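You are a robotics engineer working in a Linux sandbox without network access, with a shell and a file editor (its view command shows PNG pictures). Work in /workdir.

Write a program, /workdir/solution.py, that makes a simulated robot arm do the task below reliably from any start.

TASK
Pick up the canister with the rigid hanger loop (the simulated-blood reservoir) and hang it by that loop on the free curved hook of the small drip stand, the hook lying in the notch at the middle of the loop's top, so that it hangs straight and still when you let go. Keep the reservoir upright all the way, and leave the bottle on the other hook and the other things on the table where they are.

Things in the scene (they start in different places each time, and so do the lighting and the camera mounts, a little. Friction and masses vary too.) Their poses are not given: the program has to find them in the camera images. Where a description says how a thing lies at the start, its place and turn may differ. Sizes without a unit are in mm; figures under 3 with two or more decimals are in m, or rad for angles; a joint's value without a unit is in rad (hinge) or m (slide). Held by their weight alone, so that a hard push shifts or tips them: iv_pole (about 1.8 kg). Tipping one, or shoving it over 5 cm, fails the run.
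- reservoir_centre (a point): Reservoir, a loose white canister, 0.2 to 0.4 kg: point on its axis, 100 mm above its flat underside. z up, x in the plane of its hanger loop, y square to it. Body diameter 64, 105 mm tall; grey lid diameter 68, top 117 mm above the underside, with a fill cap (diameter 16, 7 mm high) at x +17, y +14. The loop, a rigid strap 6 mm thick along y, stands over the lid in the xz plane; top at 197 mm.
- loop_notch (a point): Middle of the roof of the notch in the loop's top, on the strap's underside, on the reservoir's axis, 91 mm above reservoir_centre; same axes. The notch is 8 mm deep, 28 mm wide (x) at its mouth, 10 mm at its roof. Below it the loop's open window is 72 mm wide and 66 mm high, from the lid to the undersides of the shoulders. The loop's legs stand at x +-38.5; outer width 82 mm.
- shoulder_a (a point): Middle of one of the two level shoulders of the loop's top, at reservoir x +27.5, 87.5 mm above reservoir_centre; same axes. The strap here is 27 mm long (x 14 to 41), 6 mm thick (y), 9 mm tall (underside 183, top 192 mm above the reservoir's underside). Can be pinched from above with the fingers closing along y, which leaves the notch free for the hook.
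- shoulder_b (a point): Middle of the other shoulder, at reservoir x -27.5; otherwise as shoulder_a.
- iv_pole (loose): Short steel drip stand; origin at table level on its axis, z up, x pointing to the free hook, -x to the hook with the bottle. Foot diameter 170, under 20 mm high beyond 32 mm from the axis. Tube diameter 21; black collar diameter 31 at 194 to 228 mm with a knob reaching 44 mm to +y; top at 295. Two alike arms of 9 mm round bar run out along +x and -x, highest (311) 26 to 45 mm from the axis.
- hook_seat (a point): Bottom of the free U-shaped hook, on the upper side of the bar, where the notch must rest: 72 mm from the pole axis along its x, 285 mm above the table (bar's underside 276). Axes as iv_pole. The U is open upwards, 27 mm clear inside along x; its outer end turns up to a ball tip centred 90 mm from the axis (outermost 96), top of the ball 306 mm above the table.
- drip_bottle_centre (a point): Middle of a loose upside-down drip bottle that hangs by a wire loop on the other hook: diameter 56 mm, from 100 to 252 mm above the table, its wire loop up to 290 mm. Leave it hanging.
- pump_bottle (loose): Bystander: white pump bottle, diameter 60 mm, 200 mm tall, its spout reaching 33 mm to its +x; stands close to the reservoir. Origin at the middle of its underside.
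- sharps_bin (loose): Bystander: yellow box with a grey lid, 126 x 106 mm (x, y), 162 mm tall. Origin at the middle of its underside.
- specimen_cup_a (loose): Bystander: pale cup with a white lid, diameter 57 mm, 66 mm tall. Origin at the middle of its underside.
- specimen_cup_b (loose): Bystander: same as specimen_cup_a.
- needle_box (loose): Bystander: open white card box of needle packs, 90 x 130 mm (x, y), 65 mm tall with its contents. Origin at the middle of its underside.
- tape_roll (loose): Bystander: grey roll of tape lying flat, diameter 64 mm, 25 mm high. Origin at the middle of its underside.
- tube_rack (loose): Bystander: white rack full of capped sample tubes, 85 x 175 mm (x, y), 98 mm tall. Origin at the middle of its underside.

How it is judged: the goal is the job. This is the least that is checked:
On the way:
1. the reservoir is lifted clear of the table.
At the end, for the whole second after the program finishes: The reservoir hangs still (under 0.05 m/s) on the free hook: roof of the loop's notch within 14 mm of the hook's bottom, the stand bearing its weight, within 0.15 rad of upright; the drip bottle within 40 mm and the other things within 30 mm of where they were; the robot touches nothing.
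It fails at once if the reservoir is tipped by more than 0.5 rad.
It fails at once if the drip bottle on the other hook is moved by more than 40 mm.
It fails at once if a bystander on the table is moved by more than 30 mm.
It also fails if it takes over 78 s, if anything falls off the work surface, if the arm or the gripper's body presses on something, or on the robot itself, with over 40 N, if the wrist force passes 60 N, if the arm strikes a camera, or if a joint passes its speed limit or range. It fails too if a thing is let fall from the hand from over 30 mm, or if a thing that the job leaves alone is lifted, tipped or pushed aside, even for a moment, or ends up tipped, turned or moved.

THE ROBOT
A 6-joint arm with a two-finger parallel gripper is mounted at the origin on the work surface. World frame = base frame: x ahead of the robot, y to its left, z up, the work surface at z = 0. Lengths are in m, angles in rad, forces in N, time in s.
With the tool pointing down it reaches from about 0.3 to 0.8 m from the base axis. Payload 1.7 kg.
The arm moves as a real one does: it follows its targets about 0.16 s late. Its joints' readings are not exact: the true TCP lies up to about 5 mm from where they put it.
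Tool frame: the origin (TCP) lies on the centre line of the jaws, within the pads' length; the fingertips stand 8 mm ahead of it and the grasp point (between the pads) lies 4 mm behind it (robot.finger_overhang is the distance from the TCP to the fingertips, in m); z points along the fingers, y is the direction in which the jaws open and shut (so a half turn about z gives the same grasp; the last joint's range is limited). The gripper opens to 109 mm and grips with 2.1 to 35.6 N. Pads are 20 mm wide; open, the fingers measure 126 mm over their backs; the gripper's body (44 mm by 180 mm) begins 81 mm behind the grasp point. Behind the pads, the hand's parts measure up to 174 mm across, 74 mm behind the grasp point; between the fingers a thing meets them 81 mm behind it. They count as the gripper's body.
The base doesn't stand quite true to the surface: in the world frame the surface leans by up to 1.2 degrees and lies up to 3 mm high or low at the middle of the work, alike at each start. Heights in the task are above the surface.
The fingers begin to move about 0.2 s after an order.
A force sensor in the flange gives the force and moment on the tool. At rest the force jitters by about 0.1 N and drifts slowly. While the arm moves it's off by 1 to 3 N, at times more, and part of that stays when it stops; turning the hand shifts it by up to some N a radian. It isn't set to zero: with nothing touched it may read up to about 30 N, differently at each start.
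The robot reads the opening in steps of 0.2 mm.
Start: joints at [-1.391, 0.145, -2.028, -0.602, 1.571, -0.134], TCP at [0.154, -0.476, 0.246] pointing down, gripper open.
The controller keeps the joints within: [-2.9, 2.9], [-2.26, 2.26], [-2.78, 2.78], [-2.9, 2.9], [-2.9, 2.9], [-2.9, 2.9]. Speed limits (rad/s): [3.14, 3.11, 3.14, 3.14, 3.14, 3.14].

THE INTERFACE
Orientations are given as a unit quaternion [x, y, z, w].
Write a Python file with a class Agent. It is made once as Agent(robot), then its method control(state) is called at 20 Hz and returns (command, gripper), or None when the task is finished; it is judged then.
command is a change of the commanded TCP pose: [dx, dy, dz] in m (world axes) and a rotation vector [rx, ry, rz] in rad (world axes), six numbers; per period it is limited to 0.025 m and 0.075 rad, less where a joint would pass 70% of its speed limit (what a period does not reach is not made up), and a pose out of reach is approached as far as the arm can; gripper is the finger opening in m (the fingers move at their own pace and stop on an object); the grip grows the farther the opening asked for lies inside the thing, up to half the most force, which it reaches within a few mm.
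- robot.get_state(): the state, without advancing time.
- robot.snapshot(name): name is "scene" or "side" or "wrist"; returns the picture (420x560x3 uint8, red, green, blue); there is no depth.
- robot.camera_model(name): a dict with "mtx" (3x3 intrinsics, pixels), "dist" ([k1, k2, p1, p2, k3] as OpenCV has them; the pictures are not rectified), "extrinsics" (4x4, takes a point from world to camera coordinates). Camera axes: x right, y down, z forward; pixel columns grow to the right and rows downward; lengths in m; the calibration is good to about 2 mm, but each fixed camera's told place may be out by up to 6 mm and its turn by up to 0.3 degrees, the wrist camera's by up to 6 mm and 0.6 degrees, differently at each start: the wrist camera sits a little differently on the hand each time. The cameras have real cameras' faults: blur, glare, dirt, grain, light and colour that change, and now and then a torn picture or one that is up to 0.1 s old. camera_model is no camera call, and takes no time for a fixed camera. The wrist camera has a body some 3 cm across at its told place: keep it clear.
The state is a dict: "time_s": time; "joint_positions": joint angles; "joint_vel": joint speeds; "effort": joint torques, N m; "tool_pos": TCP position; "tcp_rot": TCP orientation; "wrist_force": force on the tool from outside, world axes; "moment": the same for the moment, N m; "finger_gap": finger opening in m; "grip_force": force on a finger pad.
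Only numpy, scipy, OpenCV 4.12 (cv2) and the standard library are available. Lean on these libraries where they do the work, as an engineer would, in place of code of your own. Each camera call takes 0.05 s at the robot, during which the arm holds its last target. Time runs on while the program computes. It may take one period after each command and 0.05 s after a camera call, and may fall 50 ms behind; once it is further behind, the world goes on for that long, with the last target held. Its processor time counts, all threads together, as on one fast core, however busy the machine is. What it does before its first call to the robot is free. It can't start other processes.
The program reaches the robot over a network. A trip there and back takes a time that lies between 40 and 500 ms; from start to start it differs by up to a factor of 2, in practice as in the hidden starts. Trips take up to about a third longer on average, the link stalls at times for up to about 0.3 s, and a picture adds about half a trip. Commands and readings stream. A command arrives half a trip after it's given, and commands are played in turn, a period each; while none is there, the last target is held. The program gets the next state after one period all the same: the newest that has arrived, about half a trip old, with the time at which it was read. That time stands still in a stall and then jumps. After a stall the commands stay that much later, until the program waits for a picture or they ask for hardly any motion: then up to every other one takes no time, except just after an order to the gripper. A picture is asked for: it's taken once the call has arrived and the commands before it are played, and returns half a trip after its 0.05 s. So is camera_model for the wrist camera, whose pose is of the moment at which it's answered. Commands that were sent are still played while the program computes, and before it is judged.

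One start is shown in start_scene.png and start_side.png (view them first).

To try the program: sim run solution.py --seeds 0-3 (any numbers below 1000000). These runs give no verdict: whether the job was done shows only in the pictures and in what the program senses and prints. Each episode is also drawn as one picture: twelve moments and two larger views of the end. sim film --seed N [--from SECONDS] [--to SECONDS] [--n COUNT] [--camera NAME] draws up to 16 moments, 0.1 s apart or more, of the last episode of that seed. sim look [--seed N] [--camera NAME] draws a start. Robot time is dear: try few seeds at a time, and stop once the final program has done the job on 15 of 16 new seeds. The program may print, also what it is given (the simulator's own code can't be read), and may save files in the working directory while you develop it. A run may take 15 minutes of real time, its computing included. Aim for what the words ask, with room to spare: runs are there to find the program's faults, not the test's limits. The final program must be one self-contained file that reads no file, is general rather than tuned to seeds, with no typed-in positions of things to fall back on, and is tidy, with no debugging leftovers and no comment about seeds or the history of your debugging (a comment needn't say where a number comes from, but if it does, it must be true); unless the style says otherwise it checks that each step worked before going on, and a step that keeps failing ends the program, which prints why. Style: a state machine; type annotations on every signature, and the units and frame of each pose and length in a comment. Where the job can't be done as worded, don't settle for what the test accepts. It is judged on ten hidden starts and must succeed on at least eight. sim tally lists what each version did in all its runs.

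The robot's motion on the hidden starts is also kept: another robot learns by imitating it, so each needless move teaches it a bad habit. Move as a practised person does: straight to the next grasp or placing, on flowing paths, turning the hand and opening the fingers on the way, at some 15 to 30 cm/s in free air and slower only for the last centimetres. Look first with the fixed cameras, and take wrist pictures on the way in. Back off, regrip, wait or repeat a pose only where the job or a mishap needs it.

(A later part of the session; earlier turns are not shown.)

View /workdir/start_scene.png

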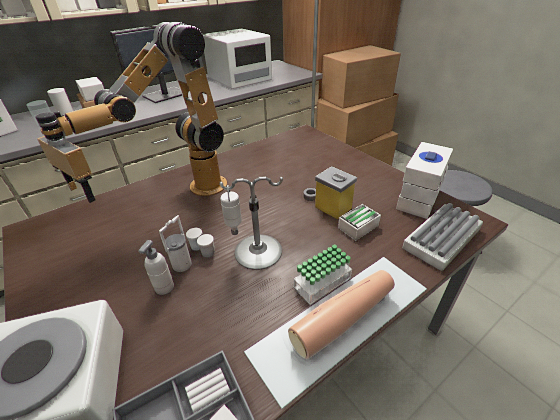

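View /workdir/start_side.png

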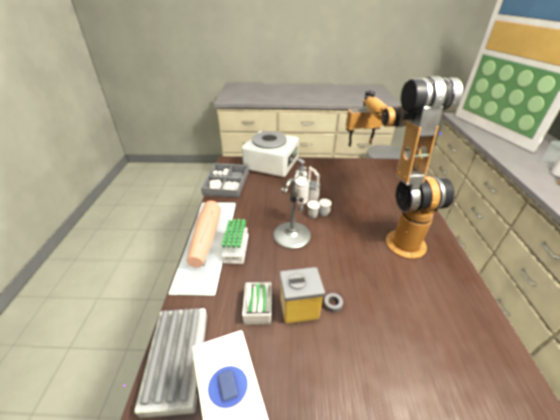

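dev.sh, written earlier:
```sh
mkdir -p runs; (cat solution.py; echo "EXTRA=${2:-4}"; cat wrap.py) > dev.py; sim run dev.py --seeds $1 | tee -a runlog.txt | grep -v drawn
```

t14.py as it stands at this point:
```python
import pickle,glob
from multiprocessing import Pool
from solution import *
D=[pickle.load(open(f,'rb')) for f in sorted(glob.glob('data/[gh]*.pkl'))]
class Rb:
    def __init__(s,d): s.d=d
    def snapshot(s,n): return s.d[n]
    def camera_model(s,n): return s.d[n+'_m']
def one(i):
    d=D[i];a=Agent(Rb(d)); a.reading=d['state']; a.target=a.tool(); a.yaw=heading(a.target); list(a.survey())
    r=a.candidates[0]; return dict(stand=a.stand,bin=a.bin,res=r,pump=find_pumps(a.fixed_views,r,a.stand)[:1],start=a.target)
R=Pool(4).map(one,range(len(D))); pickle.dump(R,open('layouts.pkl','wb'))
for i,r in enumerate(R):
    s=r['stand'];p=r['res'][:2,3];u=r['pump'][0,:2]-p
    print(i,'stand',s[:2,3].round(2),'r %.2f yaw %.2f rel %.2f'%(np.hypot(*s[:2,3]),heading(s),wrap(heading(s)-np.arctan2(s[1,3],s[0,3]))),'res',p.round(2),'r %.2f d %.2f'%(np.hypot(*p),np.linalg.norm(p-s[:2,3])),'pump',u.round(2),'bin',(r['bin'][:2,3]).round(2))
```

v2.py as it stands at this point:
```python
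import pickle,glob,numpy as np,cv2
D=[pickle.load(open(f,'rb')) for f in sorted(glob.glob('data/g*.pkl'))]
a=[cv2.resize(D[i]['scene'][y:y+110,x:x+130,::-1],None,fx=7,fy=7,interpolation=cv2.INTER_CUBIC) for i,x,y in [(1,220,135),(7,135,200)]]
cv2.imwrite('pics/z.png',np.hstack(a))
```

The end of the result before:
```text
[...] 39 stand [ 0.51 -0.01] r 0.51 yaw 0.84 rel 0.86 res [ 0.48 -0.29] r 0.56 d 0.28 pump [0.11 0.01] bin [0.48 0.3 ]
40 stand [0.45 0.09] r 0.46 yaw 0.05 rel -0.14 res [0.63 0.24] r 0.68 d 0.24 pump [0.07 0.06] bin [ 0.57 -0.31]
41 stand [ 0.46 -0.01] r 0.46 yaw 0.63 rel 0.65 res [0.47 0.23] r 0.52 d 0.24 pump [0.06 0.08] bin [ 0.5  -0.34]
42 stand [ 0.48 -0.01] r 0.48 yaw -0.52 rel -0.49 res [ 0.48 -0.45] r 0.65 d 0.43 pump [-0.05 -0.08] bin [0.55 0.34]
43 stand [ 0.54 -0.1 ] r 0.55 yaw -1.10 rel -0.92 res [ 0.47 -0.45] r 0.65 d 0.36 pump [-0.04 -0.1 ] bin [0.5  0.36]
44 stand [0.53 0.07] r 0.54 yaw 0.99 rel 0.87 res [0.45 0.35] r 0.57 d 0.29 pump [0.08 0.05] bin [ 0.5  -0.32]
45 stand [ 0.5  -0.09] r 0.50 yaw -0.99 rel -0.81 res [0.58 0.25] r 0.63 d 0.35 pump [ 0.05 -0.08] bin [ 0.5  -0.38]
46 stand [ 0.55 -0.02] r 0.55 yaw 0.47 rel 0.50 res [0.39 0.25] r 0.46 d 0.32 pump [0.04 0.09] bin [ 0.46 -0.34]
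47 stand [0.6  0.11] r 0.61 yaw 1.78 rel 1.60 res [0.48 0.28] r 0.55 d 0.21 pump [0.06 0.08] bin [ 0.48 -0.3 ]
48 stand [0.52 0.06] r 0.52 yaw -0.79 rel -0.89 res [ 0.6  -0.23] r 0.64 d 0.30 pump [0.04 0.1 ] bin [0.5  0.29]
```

```bash
cd /workdir && cat > t15.py <<'E'
import pickle,sys,io,contextlib,importlib
from multiprocessing import Pool
import numpy as np, cv2
S=importlib.import_module(sys.argv[1] if len(sys.argv)>1 else 'solution'); globals().update({k:v for k,v in vars(S).items() if k[0]!='_'})
np.set_printoptions(precision=3,suppress=True,linewidth=200)
L=pickle.load(open('layouts.pkl','rb')); d0=pickle.load(open('data/g00_1009.pkl','rb'))
def layout(i):
    if i<len(L): return L[i]
    g=np.random.default_rng(i)
    while 1:
        s=g.uniform((.42,-.14),(.61,.14)); yaw=g.uniform(-1.75,1.75); side=g.choice([-1,1])
        p=g.uniform((.38,.21),(.63,.49))*(1,side); a=g.uniform(0,7); u=p+g.uniform(.088,.12)*np.array([np.cos(a),np.sin(a)]); b=g.uniform((.45,.27),(.58,.41))*(1,-side)
        st=standing(s,yaw); seat=apply(st,SEAT)[:2]
        if np.linalg.norm(p-s)>.21 and np.hypot(*p)<.70 and np.linalg.norm(u-s)>.17 and np.linalg.norm(b-s)>.21 and np.linalg.norm(u-seat)>.12 and np.linalg.norm(b-seat)>.2:
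            return dict(stand=st,bin=standing(b,g.uniform(0,3)),res=standing(p,g.uniform(0,7)),pump=posts_at(standing(u,0),PUMP_POST),start=L[0]['start'])
def one(i):
    l=layout(i); a=Agent(None); a.reading=d0['state']; a.target=l['start']; a.yaw=heading(a.target)
    a.stand,a.bin,a.candidates=l['stand'],l['bin'],[l['res']]; S.find_pumps=lambda *x:l['pump']
    tr=[]; out=io.StringIO()
    with contextlib.redirect_stdout(out):
        for c in a.approach(): tr.append((a.target[:3,3],a.yaw))
        n1=len(tr); a.target=a.reservoir@GRASP; a.gripping=lambda:True
        for c in a.carry(): tr.append((a.target[:3,3],a.yaw))
    im=np.full((330,320,3),255,np.uint8); P=lambda p:(int(160-p[1]*300),int(270-p[0]*300))
    for o in a.obstacles(): cv2.circle(im,P(o),int(o[2]*300),(0,0,0))
    cv2.circle(im,P(l['res'][:2,3]),10,(255,0,0)); cv2.putText(im,str(i),(3,45),0,.6,(0,0,0))
    if out.getvalue(): return [i]+[np.nan]*8,im[25:235]
    p=np.array([x[0] for x in tr]); y=np.array([x[1] for x in tr]); r=np.hypot(p[:,0],p[:,1]); ST=posts_at(a.stand,STAND_POSTS)
    for k in range(n1,len(p)): cv2.circle(im,P(p[k,:2]+.0265*np.array([np.cos(y[k]),np.sin(y[k])])),10,(230,200,200))
    for k,q in enumerate(p): cv2.circle(im,P(q),1,(0,0,255) if k<n1 else (0,140,0) if q[2]<.36 else (200,0,200),-1)
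    return [i,np.hypot(r-.206,p[:,2]-.05).max()]+[clearance(p[n1:],y[n1:],LOAD_POSTS,o).min() for o in(ST,a.pumps,posts_at(a.bin,BIN_POSTS))]+[p[:,2].max(),(len(p)-n1)/20,np.abs(y-np.array([base_turn(q) for q in p])).max(),clearance(p[:n1],y[:n1],HAND_POSTS,a.obstacles()).min()],im[25:235]
R=Pool(4).map(one,range(600)); A=np.array([r[0] for r in R])
print('no plan',A[np.isnan(A[:,1]),0]); print('stretch stand pump bin zmax T q6 appr'); print(np.nanpercentile(A[:,1:],[0,1,5,50,95,99,100],axis=0)); print(A[48])
bad=np.isnan(A[:,1])|(A[:,1]>.615)|(A[:,2:5].min(1)<.008); print(A[bad]); print('>.63:',(A[:,1]>.63).sum())
I=([48]+list(np.flatnonzero(bad))+list(np.flatnonzero(A[:,5]>.4))+list(range(24)))[:24]
cv2.imwrite('pics/z.png',np.vstack([np.hstack([R[j][1] for j in I[i:i+4]]) for i in range(0,24,4)]))
E
export OPENBLAS_NUM_THREADS=1; python3 t15.py v_noreach | tail -40;  python3 t15.py
```

```text
no plan []
stretch stand pump bin zmax T q6 appr
[[0.37  0.009 0.004 0.021 0.319 1.65  0.199 0.03 ]
 [0.407 0.026 0.01  0.044 0.319 2.049 0.263 0.031]
 [0.437 0.03  0.015 0.072 0.319 2.35  0.512 0.032]
 [0.516 0.034 0.029 0.249 0.32  3.4   1.412 0.035]
 [0.599 0.036 0.045 0.453 0.388 4.45  2.364 0.064]
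 [0.617 0.036 0.048 0.506 0.479 4.8   2.483 0.074]
 [0.675 0.036 0.049 0.55  0.511 5.5   2.603 0.076]]
[48.     0.506  0.025  0.023  0.243  0.32   2.8    2.216  0.035]
[[ 93.      0.639   0.028   0.02    0.227   0.494   3.8     1.974   0.035]
 [133.      0.624   0.026   0.029   0.244   0.47    3.95    2.056   0.035]
 [146.      0.653   0.03    0.029   0.31    0.511   4.15    1.708   0.046]
 [197.      0.593   0.031   0.004   0.114   0.481   5.35    1.543   0.047]
 [216.      0.619   0.036   0.023   0.451   0.32    3.5     2.122   0.035]
 [278.      0.637   0.028   0.029   0.082   0.479   5.5     2.364   0.036]
 [290.      0.615   0.036   0.018   0.403   0.32    3.05    1.977   0.035]
 [333.      0.675   0.036   0.031   0.33    0.462   3.55    2.154   0.032]
 [394.      0.617   0.034   0.017   0.345   0.319   3.85    2.014   0.035]
 [561.      0.615   0.034   0.033   0.225   0.32    3.4     2.423   0.035]]
>.63: 4
no plan []
stretch stand pump bin zmax T q6 appr
[[0.37  0.009 0.004 0.021 0.319 1.7   0.199 0.03 ]
 [0.407 0.024 0.009 0.044 0.319 2.049 0.263 0.031]
 [0.437 0.029 0.014 0.072 0.319 2.35  0.513 0.032]
 [0.516 0.034 0.03  0.249 0.32  3.4   1.412 0.035]
 [0.596 0.036 0.045 0.453 0.39  4.402 2.368 0.064]
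 [0.606 0.036 0.048 0.506 0.479 4.801 2.483 0.074]
 [0.609 0.036 0.049 0.55  0.509 5.4   2.607 0.076]]
[48.     0.506  0.024  0.023  0.243  0.32   2.75   2.216  0.035]
[[197.      0.589   0.03    0.004   0.114   0.48    5.35    1.542   0.047]
 [394.      0.607   0.026   0.008   0.345   0.468   4.4     1.952   0.035]]
>.63: 0
```

View /workdir/pics/z.png

```bash
cd /workdir && bash dev.sh 6000 1; OPENBLAS_NUM_THREADS=1 python3 - <<'E'
import pickle,glob,os,numpy as np
np.set_printoptions(precision=3,suppress=True)
f=max(glob.glob('runs/r*.pkl'),key=os.path.getmtime); D=pickle.load(open(f,'rb')); L=D['log']
print(f,D['pumps'],D['stand'][:2,3],D['reservoir'][:2,3])
for l in [l for l in L if l['S']=='CARRY'][::4]: print(np.array(l['tool_pos']),round(l['joint_positions'][2],2),np.array(l['wrist_force']).round(1))
E
cat diff.py
```

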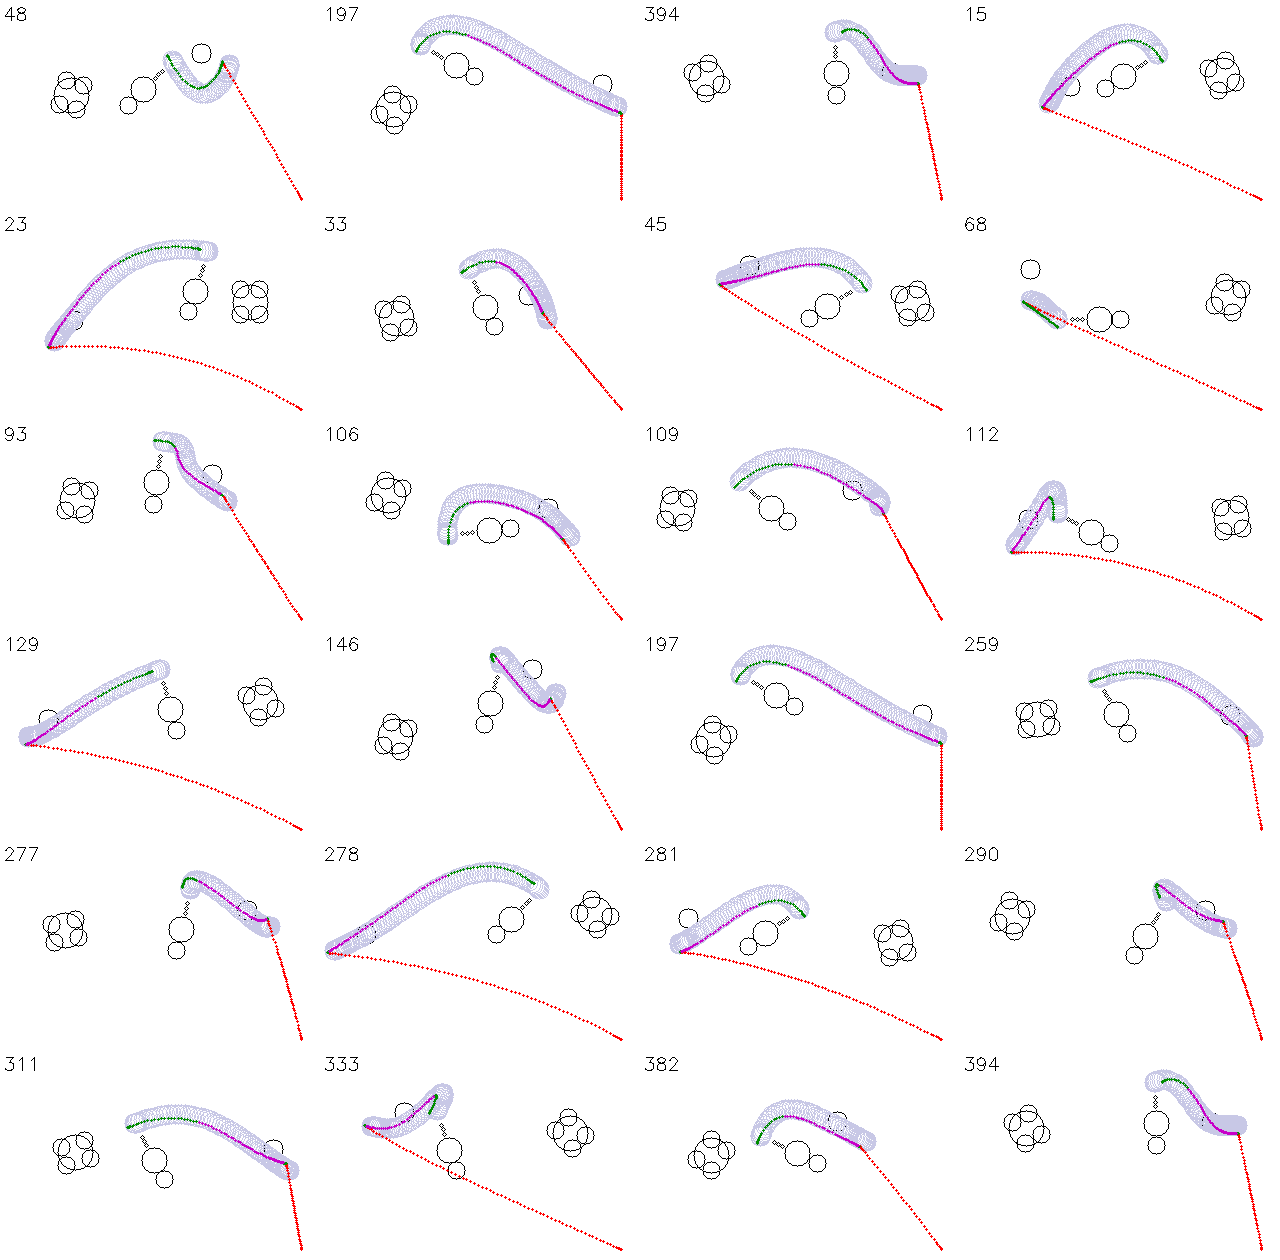

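```text
seed 6000: ran (18.21 s, 1.27 s of it while the program computed)
  peaks (forces smoothed over 0.04 s; joint_speed as a share of its limit): {'wrist_N': 4.73, 'joint_speed': 0.3}
  printed:
      fit <lambda>          q 0.91 d [-4.5  3.8  0.8] [0.004 0.006 0.002] 0.05s
      fit reservoir_outline q 0.96 d [-8.2 -6.  -1.9] [-0.003 -0.001 -0.015] 0.05s
      fit held_outline      q 0.75 d [0.1 0.3 0. ] [ 0.    -0.003 -0.002] 0.03s
      fit stand_outline     q 0.63 d [-3.7 -3.   0.5] [ 0.004 -0.001  0.013] 0.16s
      fit held_outline      q 0.83 d [-0.1  0.1  0. ] [ 0.001 -0.003 -0.001] 0.03s
      fit stand_outline     q 0.69 d [ 0.5 -0.1 -0.3] [-0.     0.001 -0.004] 0.08s
      touch -1.4
      fit loop_top_outline  q 0.98 d [ 0.5 -0.1  1.3] [-0.     0.     0.005] 0.03s
      fit reservoir_outline q 0.87 d [0.2 0.  0.2] [-0.001  0.007 -0.002] 0.02s
      fit loop_top_outline  q 0.98 d [ 0.1  0.1 -0.9] [-0.    -0.     0.007] 0.03s
      fit reservoir_outline q 0.85 d [0.1 0.  0.2] [-0.003 -0.007 -0.   ] 0.02s
      fit loop_top_outline  q 0.98 d [ 0.2 -0.  -1. ] [-0.    -0.     0.008] 0.03s
      fit reservoir_outline q 0.87 d [0.1 0.  0.2] [-0.004 -0.     0.   ] 0.03s
    The reservoir hangs on the hook: notch 0.4 mm from the seat, lean 0.008 rad, sway 0.015 rad
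    SURVEY 0.0 APPROACH 0.0 SIGHT_LOOP 4.1 GRASP 4.4 CARRY 6.3 SIGHT_HOOK 9.3 THREAD 9.6 ALIGN 11.0 SEAT 11.3 RELEASE 14.0 VERIFY 15.3 DONE 15.6
    pid 20396
1 run
runs/r20396.pkl [[ 0.633 -0.135  0.036  0.     0.2  ]] [0.513 0.056] [ 0.597 -0.225]
[ 0.608 -0.2    0.178] -1.61 [-1.2  6.4  8.1]
[ 0.608 -0.201  0.178] -1.61 [-1.3  6.4  9.6]
[ 0.608 -0.2    0.178] -1.61 [-1.1  6.7 12. ]
[ 0.606 -0.199  0.189] -1.59 [-1.   5.8  4.5]
[ 0.607 -0.2    0.227] -1.53 [-1.7  5.8  3.2]
[ 0.605 -0.199  0.268] -1.47 [0.8 6.3 5.6]
[ 0.596 -0.195  0.297] -1.45 [-0.7  7.4  3.5]
[ 0.58  -0.19   0.313] -1.48 [0.5 7.  5.8]
[ 0.551 -0.179  0.316] -1.58 [-0.6  6.6  3.3]
[ 0.524 -0.166  0.319] -1.68 [-0.5  6.8  5.1]
[ 0.511 -0.157  0.319] -1.72 [-0.2  7.   5.5]
[ 0.511 -0.136  0.32 ] -1.74 [-1.6  5.   4.6]
[ 0.532 -0.106  0.322] -1.7 [-0.4  5.3  3.8]
[ 0.562 -0.077  0.322] -1.62 [0.1 6.6 6. ]
[ 0.596 -0.048  0.321] -1.51 [-0.7  6.6  4.7]
import pickle,glob,os,sys,numpy as np,cv2
o=[]
for f in sorted(glob.glob('runs/r*.pkl'),key=os.path.getmtime)[-4:]:
    d=pickle.load(open(f,'rb')); s=[p[1].astype(float).mean(2) for p in d['pics'] if p[0]=='scene']; a,b=[x*100/x.mean() for x in(s[0],s[-1])]
    o.append(cv2.resize(np.dstack([b,b,a])[100:340,100:450].clip(0,255).astype(np.uint8),None,fx=2.6,fy=2.6,interpolation=cv2.INTER_CUBIC))
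cv2.imwrite('pics/z.png',np.vstack([np.hstack(o[:2]),np.hstack(o[2:])]))
```

```bash
cd /workdir && md5sum solution.py; sim run solution.py --seeds 7000-7003 | tee final3.txt
```

```text
acbab3ffbae8a510a6f06315671a1553  solution.py
seed 7000: ran (16.57 s, 0.95 s of it while the program computed)
  peaks (forces smoothed over 0.04 s; joint_speed as a share of its limit): {'wrist_N': 4.94, 'joint_speed': 0.26}
  printed:
    The reservoir hangs on the hook: notch 2.2 mm from the seat, lean 0.013 rad, sway 0.013 rad
seed 7001: ran (19.03 s, 1.15 s of it while the program computed)
  peaks (forces smoothed over 0.04 s; joint_speed as a share of its limit): {'wrist_N': 6.04, 'joint_speed': 0.33}
  printed:
    The reservoir hangs on the hook: notch 1.5 mm from the seat, lean 0.017 rad, sway 0.016 rad
seed 7002: ran (15.83 s, 0.95 s of it while the program computed)
  peaks (forces smoothed over 0.04 s; joint_speed as a share of its limit): {'wrist_N': 3.54, 'joint_speed': 0.21}
  printed:
    The reservoir hangs on the hook: notch 0.8 mm from the seat, lean 0.011 rad, sway 0.014 rad
seed 7003: ran (20.25 s, 1.12 s of it while the program computed)
  peaks (forces smoothed over 0.04 s; joint_speed as a share of its limit): {'wrist_N': 4.57, 'joint_speed': 0.3}
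  printed:
    The reservoir hangs on the hook: notch 0.7 mm from the seat, lean 0.004 rad, sway 0.002 rad
seed 7000 drawn, picture: /workdir/pics/film_88_7000.png
seed 7001 drawn, picture: /workdir/pics/film_88_7001.png
seed 7002 drawn, picture: /workdir/pics/film_88_7002.png
seed 7003 drawn, picture: /workdir/pics/film_88_7003.png
4 run
```

```bash
cd /workdir && sim run solution.py --seeds 7004-7007 | tee -a final3.txt; cat > mont.py <<'E'
import cv2,glob,sys,numpy as np
o=[]
for s in range(int(sys.argv[1]),int(sys.argv[1])+8):
    im=cv2.imread(sorted(glob.glob(f'pics/film_*_{s}.png'))[-1])
    a,b=im[0:225,0:300],im[450:675,900:1200]
    t=np.hstack([cv2.resize(im[675:,:600],(300,225),interpolation=cv2.INTER_AREA),cv2.resize(im[675:,600:],(300,225),interpolation=cv2.INTER_AREA),a,b]); cv2.putText(t,str(s),(3,215),0,.7,(0,255,255),2); o.append(t)
cv2.imwrite('pics/z.png',np.vstack(o))
E
python3 mont.py 7000
```

```text
seed 7004: ran (19.75 s, 0.93 s of it while the program computed)
  peaks (forces smoothed over 0.04 s; joint_speed as a share of its limit): {'wrist_N': 4.19, 'joint_speed': 0.33}
  printed:
    The reservoir hangs on the hook: notch 0.6 mm from the seat, lean 0.025 rad, sway 0.029 rad
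seed 7005: ran (19.31 s, 0.83 s of it while the program computed)
  peaks (forces smoothed over 0.04 s; joint_speed as a share of its limit): {'wrist_N': 4.57, 'joint_speed': 0.28}
  printed:
    The reservoir hangs on the hook: notch 0.6 mm from the seat, lean 0.011 rad, sway 0.017 rad
seed 7006: ran (17.86 s, 1.01 s of it while the program computed)
  peaks (forces smoothed over 0.04 s; joint_speed as a share of its limit): {'wrist_N': 4.7, 'joint_speed': 0.23}
  printed:
    The reservoir hangs on the hook: notch 0.6 mm from the seat, lean 0.009 rad, sway 0.012 rad
seed 7007: ran (17.47 s, 1.07 s of it while the program computed)
  peaks (forces smoothed over 0.04 s; joint_speed as a share of its limit): {'wrist_N': 4.92, 'joint_speed': 0.25}
  printed:
    The reservoir hangs on the hook: notch 1.3 mm from the seat, lean 0.012 rad, sway 0.015 rad
seed 7004 drawn, picture: /workdir/pics/film_92_7004.png
seed 7005 drawn, picture: /workdir/pics/film_92_7005.png
seed 7006 drawn, picture: /workdir/pics/film_92_7006.png
seed 7007 drawn, picture: /workdir/pics/film_92_7007.png
4 run
```

View /workdir/pics/z.png

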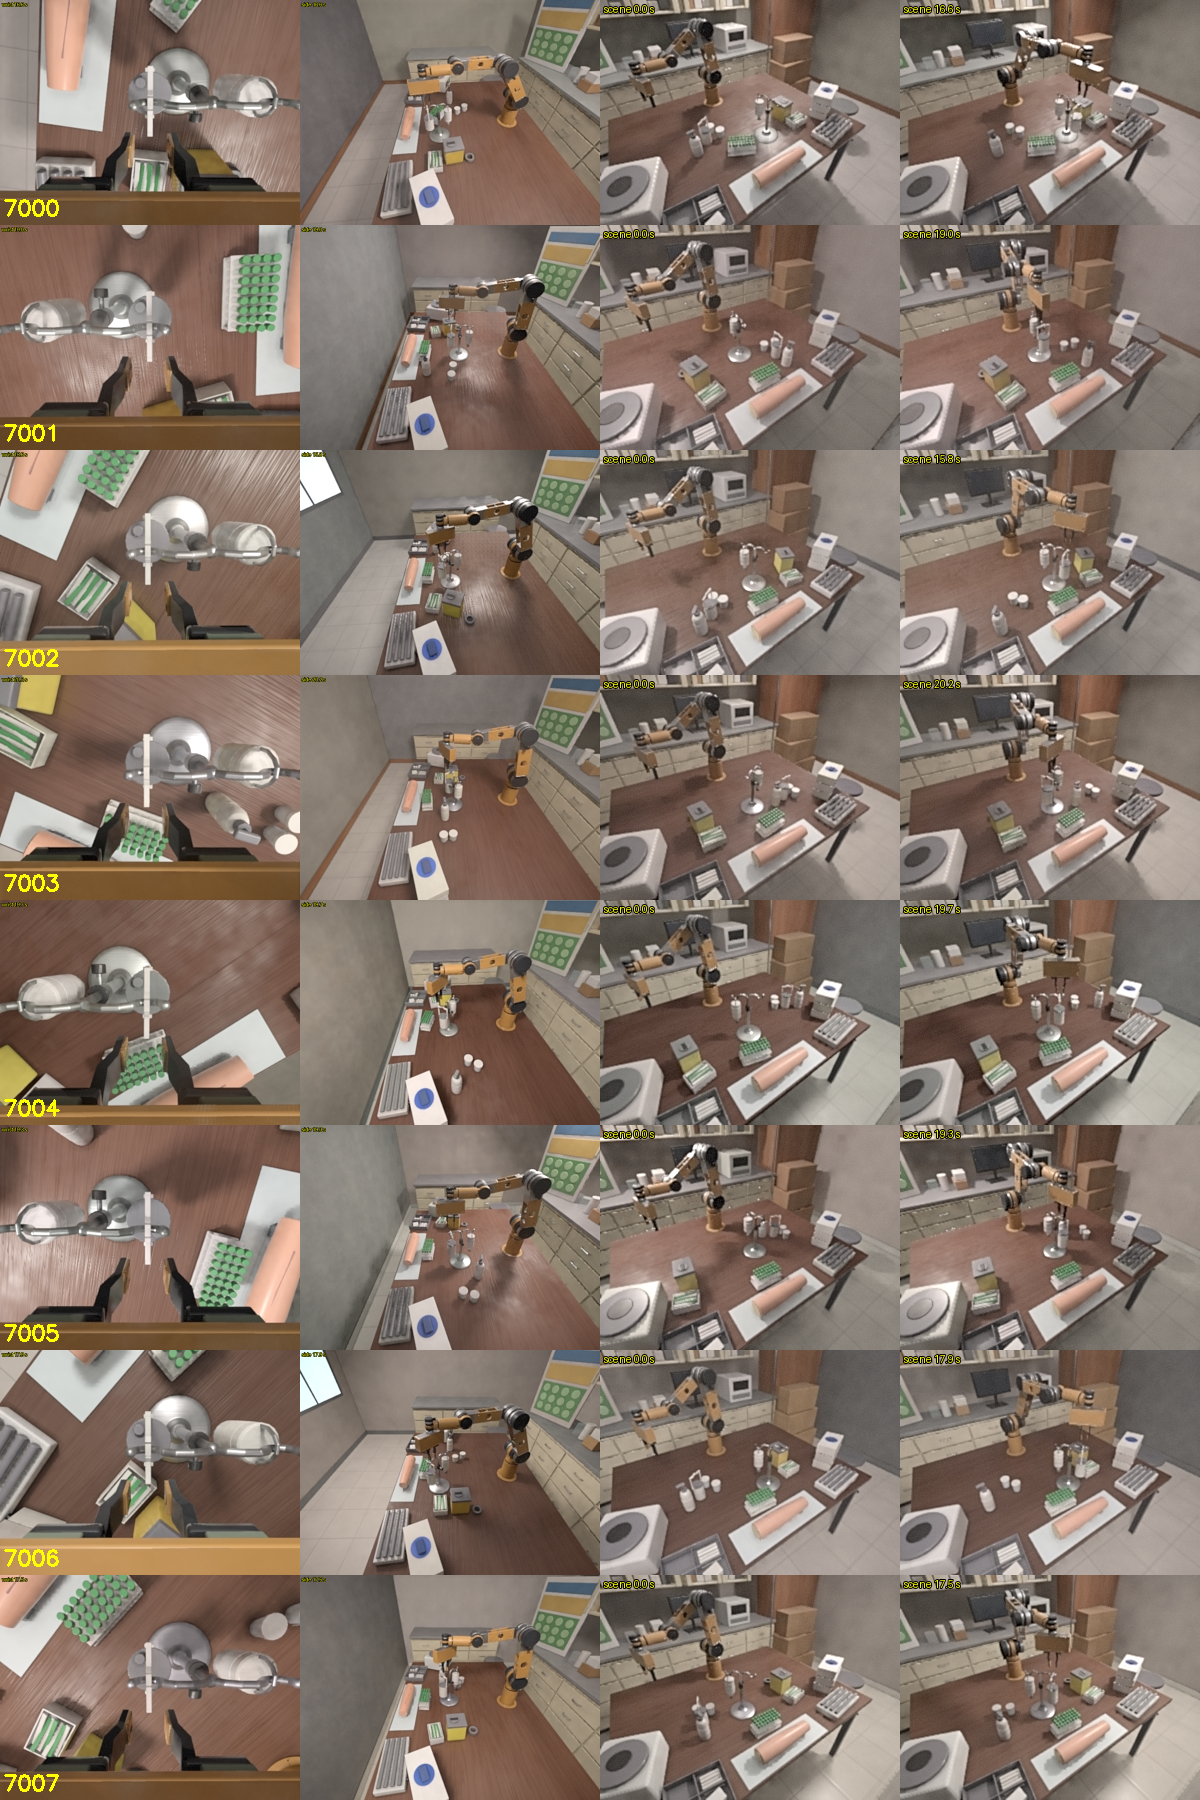

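```bash
cd /workdir && sim run solution.py --seeds 7008-7011 | tee -a final3.txt | grep -v drawn
```

```text
seed 7008: ran (18.76 s, 0.99 s of it while the program computed)
  peaks (forces smoothed over 0.04 s; joint_speed as a share of its limit): {'wrist_N': 5.6, 'joint_speed': 0.28}
  printed:
    The reservoir hangs on the hook: notch 1.0 mm from the seat, lean 0.015 rad, sway 0.022 rad
seed 7009: ran (17.6 s, 0.92 s of it while the program computed)
  peaks (forces smoothed over 0.04 s; joint_speed as a share of its limit): {'wrist_N': 4.54, 'joint_speed': 0.26}
  printed:
    The reservoir hangs on the hook: notch 0.9 mm from the seat, lean 0.009 rad, sway 0.013 rad
seed 7010: ran (15.77 s, 1.01 s of it while the program computed)
  peaks (forces smoothed over 0.04 s; joint_speed as a share of its limit): {'wrist_N': 4.93, 'joint_speed': 0.23}
  printed:
    The reservoir hangs on the hook: notch 1.4 mm from the seat, lean 0.007 rad, sway 0.012 rad
seed 7011: ran (20.94 s, 1.13 s of it while the program computed)
  peaks (forces smoothed over 0.04 s; joint_speed as a share of its limit): {'wrist_N': 5.09, 'joint_speed': 0.23}
  printed:
    The reservoir hangs on the hook: notch 0.6 mm from the seat, lean 0.020 rad, sway 0.017 rad
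4 run
```

```bash
cd /workdir && sim run solution.py --seeds 7012-7015 | tee -a final3.txt | grep -v drawn; python3 mont.py 7008; sim tally | tail -40; md5sum solution.py
```

```text
seed 7012: ran (17.33 s, 1.12 s of it while the program computed)
  peaks (forces smoothed over 0.04 s; joint_speed as a share of its limit): {'wrist_N': 4.77, 'joint_speed': 0.22}
  printed:
    The reservoir hangs on the hook: notch 1.3 mm from the seat, lean 0.014 rad, sway 0.019 rad
seed 7013: ran (16.49 s, 0.88 s of it while the program computed)
  peaks (forces smoothed over 0.04 s; joint_speed as a share of its limit): {'wrist_N': 4.47, 'joint_speed': 0.29}
  printed:
    The reservoir hangs on the hook: notch 0.4 mm from the seat, lean 0.005 rad, sway 0.008 rad
seed 7014: ran (16.6 s, 1.0 s of it while the program computed)
  peaks (forces smoothed over 0.04 s; joint_speed as a share of its limit): {'wrist_N': 5.16, 'joint_speed': 0.26}
  printed:
    The reservoir hangs on the hook: notch 1.1 mm from the seat, lean 0.010 rad, sway 0.012 rad
seed 7015: ran (17.22 s, 1.0 s of it while the program computed)
  peaks (forces smoothed over 0.04 s; joint_speed as a share of its limit): {'wrist_N': 5.14, 'joint_speed': 0.29}
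  printed:
    The reservoir hangs on the hook: notch 0.8 mm from the seat, lean 0.007 rad, sway 0.011 rad
4 run
versions 1-1: 12 runs
version 2, probe.py: 4 runs, on seeds 0-3; peak wrist force 1 N, highest fall 0 mm, largest shift of a thing to be left alone 0 mm
version 3, dev.py: 3 runs, on seeds 1-3; peak wrist force 12 N, highest fall 0 mm, largest shift of a thing to be left alone 0 mm
version 4, dev.py: 4 runs, on seeds 4-7; peak wrist force 6 N, highest fall 0 mm, largest shift of a thing to be left alone 0 mm
version 5, grab.py: 37 runs, on seeds 100-135,6000; peak wrist force 0 N, highest fall 0 mm, largest shift of a thing to be left alone 0 mm
version 6, dev.py: 4 runs, on seeds 106,110,127,135; peak wrist force 7 N, highest fall 0 mm, largest shift of a thing to be left alone 0 mm
version 7, dev.py: 2 runs, on seeds 8-9; peak wrist force 11 N, highest fall 0 mm, largest shift of a thing to be left alone 0 mm
version 8, dev.py: 4 runs, on seeds 109,111,119,126; peak wrist force 5 N, highest fall 0 mm, largest shift of a thing to be left alone 0 mm
version 9, solution.py: 8 runs, on seeds 5000-5007; peak wrist force 5 N, highest fall 0 mm, largest shift of a thing to be left alone 0 mm
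version 10, dev.py: 1 runs, on seeds 5001; peak wrist force 4 N, highest fall 0 mm, largest shift of a thing to be left alone 0 mm
version 11, solution.py: 4 runs, on seeds 6000-6003; peak wrist force 7 N, highest fall 0 mm, largest shift of a thing to be left alone 0 mm
version 12, dev.py: 1 runs, on seeds 6000; peak wrist force 5 N, highest fall 0 mm, largest shift of a thing to be left alone 0 mm
version 13, solution.py as it stands: 16 runs, on seeds 7000-7015; peak wrist force 6 N, highest fall 0 mm, largest shift of a thing to be left alone 0 mm
acbab3ffbae8a510a6f06315671a1553  solution.py
```

View /workdir/pics/z.png

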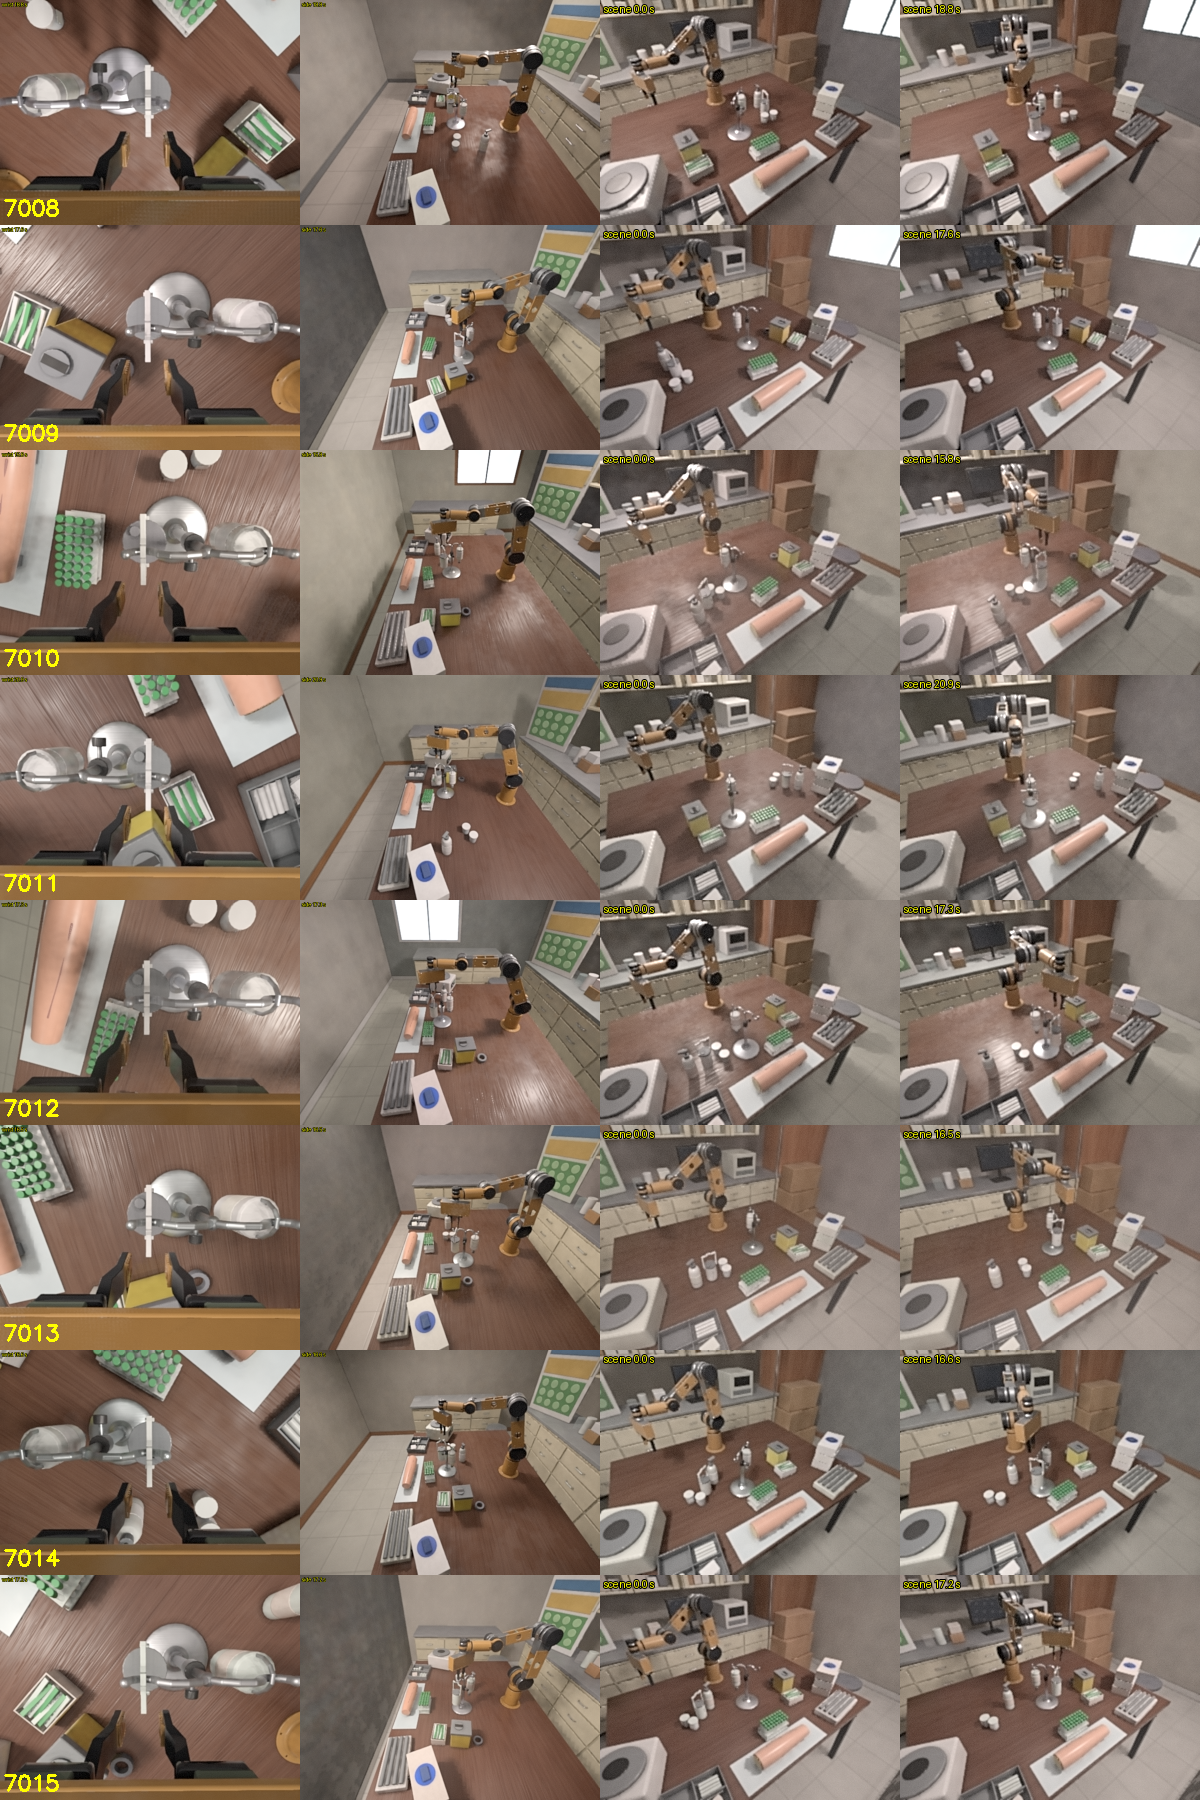

